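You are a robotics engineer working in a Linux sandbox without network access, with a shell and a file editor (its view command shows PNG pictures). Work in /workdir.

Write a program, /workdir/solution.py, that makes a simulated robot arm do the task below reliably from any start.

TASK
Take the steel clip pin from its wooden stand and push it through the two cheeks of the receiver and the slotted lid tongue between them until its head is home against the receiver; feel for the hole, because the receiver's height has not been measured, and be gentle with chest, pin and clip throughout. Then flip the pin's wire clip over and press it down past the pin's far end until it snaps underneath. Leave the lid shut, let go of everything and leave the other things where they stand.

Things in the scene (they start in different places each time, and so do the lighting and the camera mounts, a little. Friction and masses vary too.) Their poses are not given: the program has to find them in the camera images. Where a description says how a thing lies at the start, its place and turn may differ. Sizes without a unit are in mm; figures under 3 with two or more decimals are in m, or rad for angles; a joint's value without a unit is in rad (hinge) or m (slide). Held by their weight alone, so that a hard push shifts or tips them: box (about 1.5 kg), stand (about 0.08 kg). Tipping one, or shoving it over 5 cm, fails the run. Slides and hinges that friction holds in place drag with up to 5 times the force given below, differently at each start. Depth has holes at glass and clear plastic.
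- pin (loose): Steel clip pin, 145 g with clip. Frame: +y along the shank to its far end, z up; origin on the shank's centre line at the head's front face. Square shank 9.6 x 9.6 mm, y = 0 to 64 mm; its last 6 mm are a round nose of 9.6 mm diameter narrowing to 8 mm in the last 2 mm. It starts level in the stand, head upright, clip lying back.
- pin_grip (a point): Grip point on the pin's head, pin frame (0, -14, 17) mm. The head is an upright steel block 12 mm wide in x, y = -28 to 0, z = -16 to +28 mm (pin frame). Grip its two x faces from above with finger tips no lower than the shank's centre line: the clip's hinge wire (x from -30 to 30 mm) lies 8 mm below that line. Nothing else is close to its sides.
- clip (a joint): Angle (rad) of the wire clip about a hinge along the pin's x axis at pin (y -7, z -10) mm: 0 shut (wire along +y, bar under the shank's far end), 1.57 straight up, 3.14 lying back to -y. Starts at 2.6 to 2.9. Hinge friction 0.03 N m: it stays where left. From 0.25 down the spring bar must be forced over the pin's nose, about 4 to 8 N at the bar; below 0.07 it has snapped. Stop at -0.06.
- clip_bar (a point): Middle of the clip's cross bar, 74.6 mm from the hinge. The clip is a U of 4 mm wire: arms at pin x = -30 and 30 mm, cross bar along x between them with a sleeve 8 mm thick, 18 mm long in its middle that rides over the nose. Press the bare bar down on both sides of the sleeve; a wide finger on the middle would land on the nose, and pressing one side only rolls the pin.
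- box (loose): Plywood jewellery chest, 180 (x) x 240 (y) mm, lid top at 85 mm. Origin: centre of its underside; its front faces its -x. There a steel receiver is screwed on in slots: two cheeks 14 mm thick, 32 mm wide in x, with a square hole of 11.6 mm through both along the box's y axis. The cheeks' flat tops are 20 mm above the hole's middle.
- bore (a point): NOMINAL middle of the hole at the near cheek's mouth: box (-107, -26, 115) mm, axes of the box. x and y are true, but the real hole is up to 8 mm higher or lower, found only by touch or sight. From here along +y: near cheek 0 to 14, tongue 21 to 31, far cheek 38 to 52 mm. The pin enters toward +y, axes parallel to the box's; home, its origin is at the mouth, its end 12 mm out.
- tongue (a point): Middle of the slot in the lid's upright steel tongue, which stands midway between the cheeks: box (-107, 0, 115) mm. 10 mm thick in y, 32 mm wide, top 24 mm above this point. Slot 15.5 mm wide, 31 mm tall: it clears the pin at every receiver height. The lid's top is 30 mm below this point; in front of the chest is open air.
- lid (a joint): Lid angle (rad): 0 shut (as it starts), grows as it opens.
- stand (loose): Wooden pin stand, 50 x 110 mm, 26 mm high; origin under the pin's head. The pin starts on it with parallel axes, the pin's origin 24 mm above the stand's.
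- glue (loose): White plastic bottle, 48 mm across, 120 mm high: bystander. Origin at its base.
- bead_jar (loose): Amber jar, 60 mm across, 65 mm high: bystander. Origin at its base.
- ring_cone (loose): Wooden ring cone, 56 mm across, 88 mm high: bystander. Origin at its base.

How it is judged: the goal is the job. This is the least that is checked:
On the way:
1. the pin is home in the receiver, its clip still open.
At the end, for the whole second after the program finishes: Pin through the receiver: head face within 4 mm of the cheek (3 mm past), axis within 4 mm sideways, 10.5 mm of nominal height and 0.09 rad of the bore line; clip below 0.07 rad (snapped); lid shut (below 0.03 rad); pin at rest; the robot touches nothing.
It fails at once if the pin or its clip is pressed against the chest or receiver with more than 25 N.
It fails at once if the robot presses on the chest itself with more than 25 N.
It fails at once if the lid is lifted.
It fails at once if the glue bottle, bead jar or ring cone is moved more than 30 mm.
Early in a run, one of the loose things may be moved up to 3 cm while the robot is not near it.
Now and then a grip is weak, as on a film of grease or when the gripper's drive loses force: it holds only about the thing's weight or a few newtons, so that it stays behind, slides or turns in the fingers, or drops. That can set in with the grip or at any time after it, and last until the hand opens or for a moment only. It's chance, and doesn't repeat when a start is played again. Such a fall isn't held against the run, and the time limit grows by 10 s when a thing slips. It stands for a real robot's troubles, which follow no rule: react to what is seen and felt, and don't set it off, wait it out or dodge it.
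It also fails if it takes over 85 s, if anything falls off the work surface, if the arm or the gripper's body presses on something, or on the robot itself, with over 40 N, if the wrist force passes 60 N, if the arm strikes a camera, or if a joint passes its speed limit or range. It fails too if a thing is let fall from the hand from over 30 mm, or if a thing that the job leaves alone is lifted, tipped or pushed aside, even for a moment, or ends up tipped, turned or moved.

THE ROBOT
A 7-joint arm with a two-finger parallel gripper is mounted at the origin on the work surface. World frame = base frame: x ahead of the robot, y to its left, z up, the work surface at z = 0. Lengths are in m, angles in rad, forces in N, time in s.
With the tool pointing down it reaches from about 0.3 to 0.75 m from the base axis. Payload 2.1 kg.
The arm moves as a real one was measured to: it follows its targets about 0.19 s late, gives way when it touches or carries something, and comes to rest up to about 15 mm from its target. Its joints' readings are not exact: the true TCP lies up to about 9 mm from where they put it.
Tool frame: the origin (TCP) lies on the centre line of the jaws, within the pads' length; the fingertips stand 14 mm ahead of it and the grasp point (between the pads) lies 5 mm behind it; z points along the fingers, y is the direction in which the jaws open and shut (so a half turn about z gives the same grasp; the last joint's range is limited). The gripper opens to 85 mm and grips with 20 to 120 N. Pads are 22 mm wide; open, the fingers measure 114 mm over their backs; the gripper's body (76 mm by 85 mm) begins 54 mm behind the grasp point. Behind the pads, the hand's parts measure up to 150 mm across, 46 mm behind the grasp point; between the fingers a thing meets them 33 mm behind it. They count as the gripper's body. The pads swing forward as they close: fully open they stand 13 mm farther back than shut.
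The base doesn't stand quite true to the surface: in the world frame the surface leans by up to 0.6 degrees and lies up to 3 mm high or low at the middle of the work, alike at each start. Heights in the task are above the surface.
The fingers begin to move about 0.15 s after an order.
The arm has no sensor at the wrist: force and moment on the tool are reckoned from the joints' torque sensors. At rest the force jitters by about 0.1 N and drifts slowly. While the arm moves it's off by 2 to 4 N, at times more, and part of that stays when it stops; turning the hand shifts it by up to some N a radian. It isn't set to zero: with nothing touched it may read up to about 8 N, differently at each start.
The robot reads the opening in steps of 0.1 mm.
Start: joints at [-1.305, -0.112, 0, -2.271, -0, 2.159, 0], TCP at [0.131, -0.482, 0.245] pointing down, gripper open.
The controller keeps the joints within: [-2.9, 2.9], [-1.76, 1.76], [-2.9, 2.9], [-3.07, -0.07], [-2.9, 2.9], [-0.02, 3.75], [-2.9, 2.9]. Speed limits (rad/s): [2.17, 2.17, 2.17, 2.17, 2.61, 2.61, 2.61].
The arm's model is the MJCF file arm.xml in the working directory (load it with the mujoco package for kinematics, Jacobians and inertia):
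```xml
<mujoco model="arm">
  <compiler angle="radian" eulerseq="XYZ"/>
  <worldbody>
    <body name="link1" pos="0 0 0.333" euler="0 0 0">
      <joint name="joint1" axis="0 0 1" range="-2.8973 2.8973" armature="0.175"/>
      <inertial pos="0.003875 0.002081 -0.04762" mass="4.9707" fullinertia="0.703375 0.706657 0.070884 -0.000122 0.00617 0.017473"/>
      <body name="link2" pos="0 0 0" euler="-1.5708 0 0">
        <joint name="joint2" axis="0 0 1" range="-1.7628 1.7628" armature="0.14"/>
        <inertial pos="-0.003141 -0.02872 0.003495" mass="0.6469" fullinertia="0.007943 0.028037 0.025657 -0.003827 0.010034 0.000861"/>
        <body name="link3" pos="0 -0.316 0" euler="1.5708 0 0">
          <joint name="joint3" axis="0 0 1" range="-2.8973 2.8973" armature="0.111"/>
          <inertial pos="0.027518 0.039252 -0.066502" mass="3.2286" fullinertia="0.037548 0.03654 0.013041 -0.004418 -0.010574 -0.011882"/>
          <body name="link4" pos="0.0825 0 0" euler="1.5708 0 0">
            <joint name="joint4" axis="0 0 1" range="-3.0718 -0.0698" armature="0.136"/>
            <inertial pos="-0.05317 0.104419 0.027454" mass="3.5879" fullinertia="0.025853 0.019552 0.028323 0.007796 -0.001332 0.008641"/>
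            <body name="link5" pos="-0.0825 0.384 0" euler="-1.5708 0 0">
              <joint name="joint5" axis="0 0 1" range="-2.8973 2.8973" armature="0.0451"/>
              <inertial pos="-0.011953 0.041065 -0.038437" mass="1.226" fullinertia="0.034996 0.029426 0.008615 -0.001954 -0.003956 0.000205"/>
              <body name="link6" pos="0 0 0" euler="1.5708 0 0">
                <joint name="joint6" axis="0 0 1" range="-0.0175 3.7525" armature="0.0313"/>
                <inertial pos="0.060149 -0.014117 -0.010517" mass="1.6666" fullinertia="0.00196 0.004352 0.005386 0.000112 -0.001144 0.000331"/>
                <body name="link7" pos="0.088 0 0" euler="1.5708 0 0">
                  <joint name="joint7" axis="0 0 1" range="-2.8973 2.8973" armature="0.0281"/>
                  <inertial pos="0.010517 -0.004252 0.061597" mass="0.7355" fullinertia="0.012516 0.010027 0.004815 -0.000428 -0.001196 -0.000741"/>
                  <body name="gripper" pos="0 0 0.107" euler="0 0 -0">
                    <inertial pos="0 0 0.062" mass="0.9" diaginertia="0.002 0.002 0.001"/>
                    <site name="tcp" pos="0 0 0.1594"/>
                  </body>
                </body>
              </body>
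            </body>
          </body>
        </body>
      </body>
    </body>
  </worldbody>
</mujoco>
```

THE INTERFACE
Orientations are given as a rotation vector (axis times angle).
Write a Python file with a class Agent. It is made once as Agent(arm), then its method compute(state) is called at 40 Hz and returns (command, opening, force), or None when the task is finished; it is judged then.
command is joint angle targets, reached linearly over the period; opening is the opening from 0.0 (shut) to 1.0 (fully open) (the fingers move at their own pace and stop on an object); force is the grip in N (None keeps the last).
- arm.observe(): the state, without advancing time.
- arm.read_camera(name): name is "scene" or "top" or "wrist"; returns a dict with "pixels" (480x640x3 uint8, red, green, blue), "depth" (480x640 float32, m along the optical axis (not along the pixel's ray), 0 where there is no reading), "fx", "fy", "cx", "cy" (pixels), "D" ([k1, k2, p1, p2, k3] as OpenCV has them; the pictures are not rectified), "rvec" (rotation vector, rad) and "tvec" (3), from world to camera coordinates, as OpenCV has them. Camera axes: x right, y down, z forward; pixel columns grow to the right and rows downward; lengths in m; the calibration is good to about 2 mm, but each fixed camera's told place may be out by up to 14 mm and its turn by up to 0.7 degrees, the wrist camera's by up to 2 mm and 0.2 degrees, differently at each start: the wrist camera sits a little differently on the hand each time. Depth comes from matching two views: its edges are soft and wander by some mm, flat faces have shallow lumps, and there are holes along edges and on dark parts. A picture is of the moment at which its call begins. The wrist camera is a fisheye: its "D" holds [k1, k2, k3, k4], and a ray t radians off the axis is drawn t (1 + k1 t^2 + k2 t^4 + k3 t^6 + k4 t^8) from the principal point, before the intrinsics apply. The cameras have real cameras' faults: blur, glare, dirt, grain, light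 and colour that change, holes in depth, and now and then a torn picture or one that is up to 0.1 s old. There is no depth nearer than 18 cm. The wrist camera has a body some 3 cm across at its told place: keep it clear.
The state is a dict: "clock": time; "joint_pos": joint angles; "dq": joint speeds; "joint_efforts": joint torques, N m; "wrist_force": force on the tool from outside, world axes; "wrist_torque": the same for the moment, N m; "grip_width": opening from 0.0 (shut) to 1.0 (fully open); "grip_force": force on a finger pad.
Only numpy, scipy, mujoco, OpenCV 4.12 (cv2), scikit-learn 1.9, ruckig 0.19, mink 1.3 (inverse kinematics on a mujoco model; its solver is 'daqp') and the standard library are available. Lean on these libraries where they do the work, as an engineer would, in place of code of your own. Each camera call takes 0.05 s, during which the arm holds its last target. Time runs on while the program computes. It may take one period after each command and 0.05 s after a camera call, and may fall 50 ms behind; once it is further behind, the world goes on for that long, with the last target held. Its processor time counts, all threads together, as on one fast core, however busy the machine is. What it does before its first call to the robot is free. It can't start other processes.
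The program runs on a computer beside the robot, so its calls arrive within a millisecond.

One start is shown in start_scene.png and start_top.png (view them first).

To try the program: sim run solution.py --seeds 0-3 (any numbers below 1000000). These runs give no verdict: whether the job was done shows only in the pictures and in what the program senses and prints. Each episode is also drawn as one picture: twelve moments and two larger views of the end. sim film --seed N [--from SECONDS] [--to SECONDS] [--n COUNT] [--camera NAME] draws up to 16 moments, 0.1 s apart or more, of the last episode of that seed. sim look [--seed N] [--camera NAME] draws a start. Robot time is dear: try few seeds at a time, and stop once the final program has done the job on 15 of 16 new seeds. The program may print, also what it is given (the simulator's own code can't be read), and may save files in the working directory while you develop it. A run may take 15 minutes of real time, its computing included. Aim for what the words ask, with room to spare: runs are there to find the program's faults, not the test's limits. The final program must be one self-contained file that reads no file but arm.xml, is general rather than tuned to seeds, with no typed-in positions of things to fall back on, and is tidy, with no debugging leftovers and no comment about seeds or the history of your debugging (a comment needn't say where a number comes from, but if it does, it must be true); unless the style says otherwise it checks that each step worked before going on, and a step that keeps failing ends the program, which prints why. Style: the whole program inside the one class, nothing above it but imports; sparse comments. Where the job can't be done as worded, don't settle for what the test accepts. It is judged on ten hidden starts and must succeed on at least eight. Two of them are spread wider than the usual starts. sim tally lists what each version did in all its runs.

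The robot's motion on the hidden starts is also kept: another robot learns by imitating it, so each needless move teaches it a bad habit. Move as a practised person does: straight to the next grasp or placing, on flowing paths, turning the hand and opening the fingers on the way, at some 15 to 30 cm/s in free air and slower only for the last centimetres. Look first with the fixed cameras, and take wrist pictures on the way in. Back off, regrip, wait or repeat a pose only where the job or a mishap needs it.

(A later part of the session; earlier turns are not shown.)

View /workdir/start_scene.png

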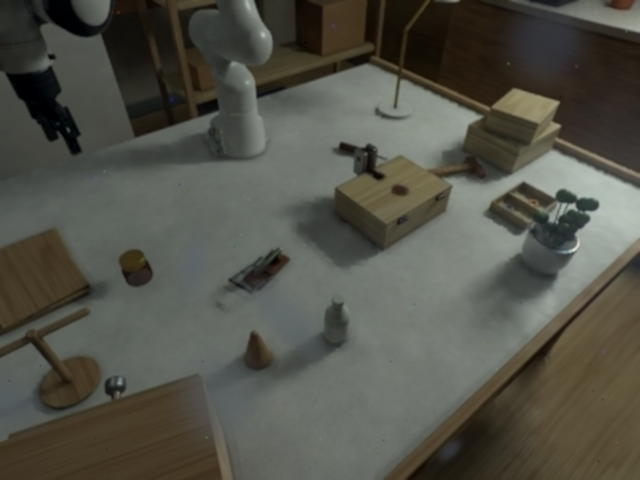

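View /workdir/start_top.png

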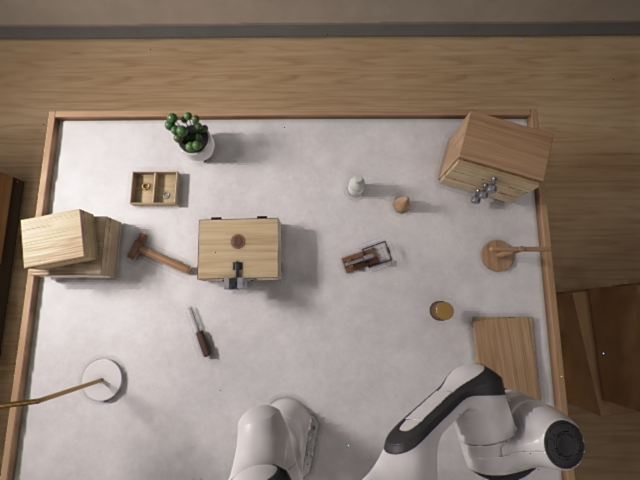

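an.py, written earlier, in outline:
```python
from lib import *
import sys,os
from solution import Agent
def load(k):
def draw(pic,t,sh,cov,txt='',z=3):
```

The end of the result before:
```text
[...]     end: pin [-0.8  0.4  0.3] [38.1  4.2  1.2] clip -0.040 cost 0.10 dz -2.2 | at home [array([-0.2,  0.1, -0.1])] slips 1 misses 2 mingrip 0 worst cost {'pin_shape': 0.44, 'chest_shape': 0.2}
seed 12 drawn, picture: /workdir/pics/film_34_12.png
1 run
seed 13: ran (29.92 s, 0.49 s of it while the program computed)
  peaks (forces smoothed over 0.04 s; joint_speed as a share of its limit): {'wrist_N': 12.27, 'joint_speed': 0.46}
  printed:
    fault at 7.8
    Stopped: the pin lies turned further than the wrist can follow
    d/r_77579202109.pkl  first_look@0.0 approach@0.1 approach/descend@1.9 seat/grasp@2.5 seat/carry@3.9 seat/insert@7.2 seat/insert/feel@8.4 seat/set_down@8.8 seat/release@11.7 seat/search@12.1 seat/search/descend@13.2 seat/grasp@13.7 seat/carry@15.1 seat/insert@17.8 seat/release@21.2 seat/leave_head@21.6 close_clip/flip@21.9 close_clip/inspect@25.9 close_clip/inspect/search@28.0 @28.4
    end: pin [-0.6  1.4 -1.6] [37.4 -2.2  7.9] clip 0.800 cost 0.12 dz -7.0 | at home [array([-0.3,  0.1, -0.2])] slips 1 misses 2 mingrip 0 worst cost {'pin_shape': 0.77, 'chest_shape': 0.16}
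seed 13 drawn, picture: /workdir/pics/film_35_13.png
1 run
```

```bash
cd /workdir; python an.py 34630375675 8.5 10.3 | cut -c1-150;cp m.png m2.png; python - <<'E'
from an import *
log,pics,ev=load('35087162522');L=a.survey(a.prepare(*pics[1]),a.BENCH,.52);print(L.plane)
h=cv2.applyColorMap(np.clip((L.H+.015)/.04*255,0,255).astype('u1'),cv2.COLORMAP_TURBO);h[L.H==-1]=0;b=(cv2.medianBlur(L.H,3)>.007).astype('u1')*255
cv2.imwrite('p2.png',cv2.resize(np.hstack([h[::-1,::-1],np.dstack([b]*3)[::-1,::-1]]),None,fx=2,fy=2,interpolation=0))
log=load('34630375675')[0];print([round(l['st']['grip_force']) for l in log if 9<l['st']['clock']<10])
E
python an.py 77579202109 21.5 30 | cut -c1-150 | head -30;  python an.py 77579202109 21.5 26.7 >/dev/null
```

View /workdir/m.png

View /workdir/p.png

View /workdir/p2.png

View /workdir/m2.png

```text
24  9.20 seat/grasp   pin_ [431.6 -72.2  14.1] [  -5.3   -2.3 -615.9] j 3164.2 c 0.10 sd [0.1 0.2 0.4 4.1 4.3 3.2 6.6]
25  9.43 seat/carry   held [ -1.5  15.4 -17.9] [-14.9   0.6   1.2] j 3169.1 c 0.10 sd [ 0.1  0.2  0.5  8.5  1.9  1.7 11.9]
26  9.65 seat/carry   held [ -1.5  15.4 -29.4] [-1.4  0.7  1.1] j 3179.6 c 0.15 sd [ 0.1  0.2  0.6  8.3  1.9  1.7 11.4]
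[-0.  0.  0.]
[0, 0, 2, 69, 69, 69, 69, 69, 69, 69, 53, 22, 9, 7, 5, 5, 5, 4, 4, 4, 4, 3, 4, 5, 4, 0, 0, 0, 0, 0, 0, 0, 0]
51 21.60 seat/leave_h ches [502.2   7.1 116.5] [  -4.5   -4.  -103.9] j -6.6 c 0.06 sd [0.1 0.1 0.2 1.1 1.2 1.4 0.3] hole z 109.9
51 21.60 seat/leave_h pin_ [502.1   6.7 108.9] [  28.   -4. -100.] j 2714.2 c 0.13 sd [ 0.2  0.2  0.4  7.2  6.8  4.6 29.8]
52 21.75 seat/leave_h ches [502.3   7.1 116.5] [  -4.6   -4.2 -103.8] j -6.6 c 0.06 sd [0.1 0.1 0.2 1.1 1.1 1.4 0.3] hole z 109.9
52 21.75 seat/leave_h pin_ [502.2   6.6 108.9] [  28.5   -4.4 -100.2] j 2714.2 c 0.10 sd [ 0.2  0.2  0.4  7.2  6.8  4.6 29.8]
53 22.18 close_clip/f ches [501.9   6.3 116.6] [  -4.5   -3.9 -105.2] j -6.6 c 0.06 sd [0.1 0.1 0.3 1.4 1.4 1.6 0.5] hole z 110.0
53 22.18 close_clip/f pin_ [501.7   5.8 108.8] [  30.2   -6.5 -100.8] j 2755.0 c 0.12 sd [ 0.1  0.2  0.4  7.5  6.6  4.7 16.6]
54 22.57 close_clip/f ches [499.1   6.3 115.6] [  -4.2   -2.2 -102.3] j -7.5 c 0.16 sd [0.1 0.3 0.3 2.  2.  2.1 0.7] hole z 108.1
55 24.27 close_clip/f ches [500.2   6.6 115.9] [  -4.6   -1.7 -103.6] j -7.2 c 0.12 sd [0.1 0.2 0.3 1.8 1.9 2.  0.7] hole z 108.7
56 24.75 close_clip/f ches [502.    5.9 116.9] [  -4.8   -2.4 -105.6] j -6.9 c 0.10 sd [0.1 0.2 0.3 1.8 1.9 1.8 0.6] hole z 110.1
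57 25.60 close_clip/f ches [503.3   6.1 117.5] [  -4.7   -3.6 -106. ] j -7.2 c 0.15 sd [0.1 0.2 0.4 2.1 2.  1.8 0.6] hole z 110.3
57 25.60 close_clip/f pin_ [503.3   7.6 109.8] [  28.   -14.3 -105.7] j 768.3 c 0.62 sd [ 0.4  0.3  0.4 10.4 12.3  6.5  8.3]
58 25.70 close_clip/f ches [503.2   6.1 117.5] [  -4.9   -3.8 -106.3] j -7.2 c 0.11 sd [0.1 0.2 0.3 1.8 1.7 1.6 0.4] hole z 110.3
58 25.70 close_clip/f pin_ [503.3   7.5 109.8] [  25.8  -15.4 -105.8] j 769.1 c 0.65 sd [ 0.4  0.3  0.4 10.3 12.2  6.5  8.2]
59 25.80 close_clip/f ches [503.1   5.9 117.6] [  -4.7   -3.9 -106.9] j -7.2 c 0.14 sd [0.1 0.2 0.3 1.8 1.6 1.6 0.4] hole z 110.3
59 25.80 close_clip/f pin_ [502.4   7.3 110.1] [ 26.6 -21.2 -95.7] j 717.8 c 0.63 sd [ 0.4  0.3  0.4  9.2 12.9  7.   8.5]
60 26.57 close_clip/i ches [503.4   4.3 117.9] [  -5.4   -4.2 -109.6] j -7.1 c 0.10 sd [0.2 0.2 0.4 2.3 2.2 2.1 0.5] hole z 110.8
60 26.57 close_clip/i pin_ [502.9   5.7 110.3] [  28.1  -27.9 -103.5] j 701.3 c 0.62 sd [ 0.3  0.4  0.4  9.5 12.6  7.   9.8]
60 26.57 close_clip/i pin_ [503.5   1.3 109.8] [  21.5  -12.5 -109.6] j 641.4 c 0.66 sd [ 0.3  0.4  0.7 12.2 13.3  7.8 12.2]
60 26.57 close_clip/i pin_ [503.4  -3.2 109.5] [  27.6   -8.5 -110.4] j 577.0 c 0.68 sd [ 0.4  0.5  0.8 13.  14.  10.6 12.8]
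60 26.57 close_clip/i pin_ [507.5  -8.4 108.7] [  41.3    7.1 -117.8] j 828.8 c 0.60 sd [ 0.4  0.7  1.1 17.1 13.2  9.2 19. ]
60 26.57 close_clip/i pin_ [503.3   5.5 110.3] [  28.9   -7.1 -109. ] j 179.0 c 0.75 sd [ 0.3  0.4  0.4  9.7 12.8  7.9 33.6]
60 26.57 close_clip/i pin_ [502.6   5.6 110.3] [ 29.7 -28.5 -98.8] j 696.5 c 0.62 sd [ 0.3  0.4  0.4  9.5 12.4  6.8  9.7]
60 26.57 close_clip/i pin_ [503.9   5.6 110.3] [  29.    -3.2 -110.9] j 1001.6 c 0.59 sd [ 0.5  0.4  0.4  9.6 13.5  8.1 10.1]
60 26.57 close_clip/i pin_ [503.8   5.6 110.3] [  28.5   -2.1 -111.4] j 1328.3 c 0.66 sd [ 0.5  0.4  0.4  9.6 11.2  8.3 14.4]
60 26.57 close_clip/i pin_ [504.1   5.6 110.3] [  27.8   -3.4 -111.6] j 1686.1 c 0.76 sd [ 0.4  0.4  0.4  9.7 13.3  8.3 39.7]
60 26.57 close_clip/i pin_ [504.1   5.6 110.3] [  28.5   -3.2 -109.2] j 2149.8 c 0.80 sd [ 0.4  0.4  0.4  9.7 13.   8.1 77.6]
60 26.57 close_clip/i pin_ [504.1   5.5 110.3] [  28.6   -4.7 -109.4] j 2595.6 c 0.78 sd [ 0.4  0.4  0.4  9.7 13.3  7.8 91.6]
60 26.57 close_clip/i pin_ [504.3   5.5 110.3] [  28.6   -5.2 -109.3] j 3025.2 c 0.79 sd [ 0.4  0.4  0.4  9.7 12.9  8.  24. ]
61 26.75 close_clip/i ches [503.4   4.1 117.9] [  -5.6   -4.6 -109.4] j -7.1 c 0.11 sd [0.1 0.2 0.3 2.  1.9 1.8 0.4] hole z 110.8
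61 26.75 close_clip/i pin_ [503.    5.8 110.2] [  26.8  -29.4 -101.2] j 702.4 c 0.58 sd [ 0.3  0.4  0.4  9.5 12.6  7.1 10.1]
```

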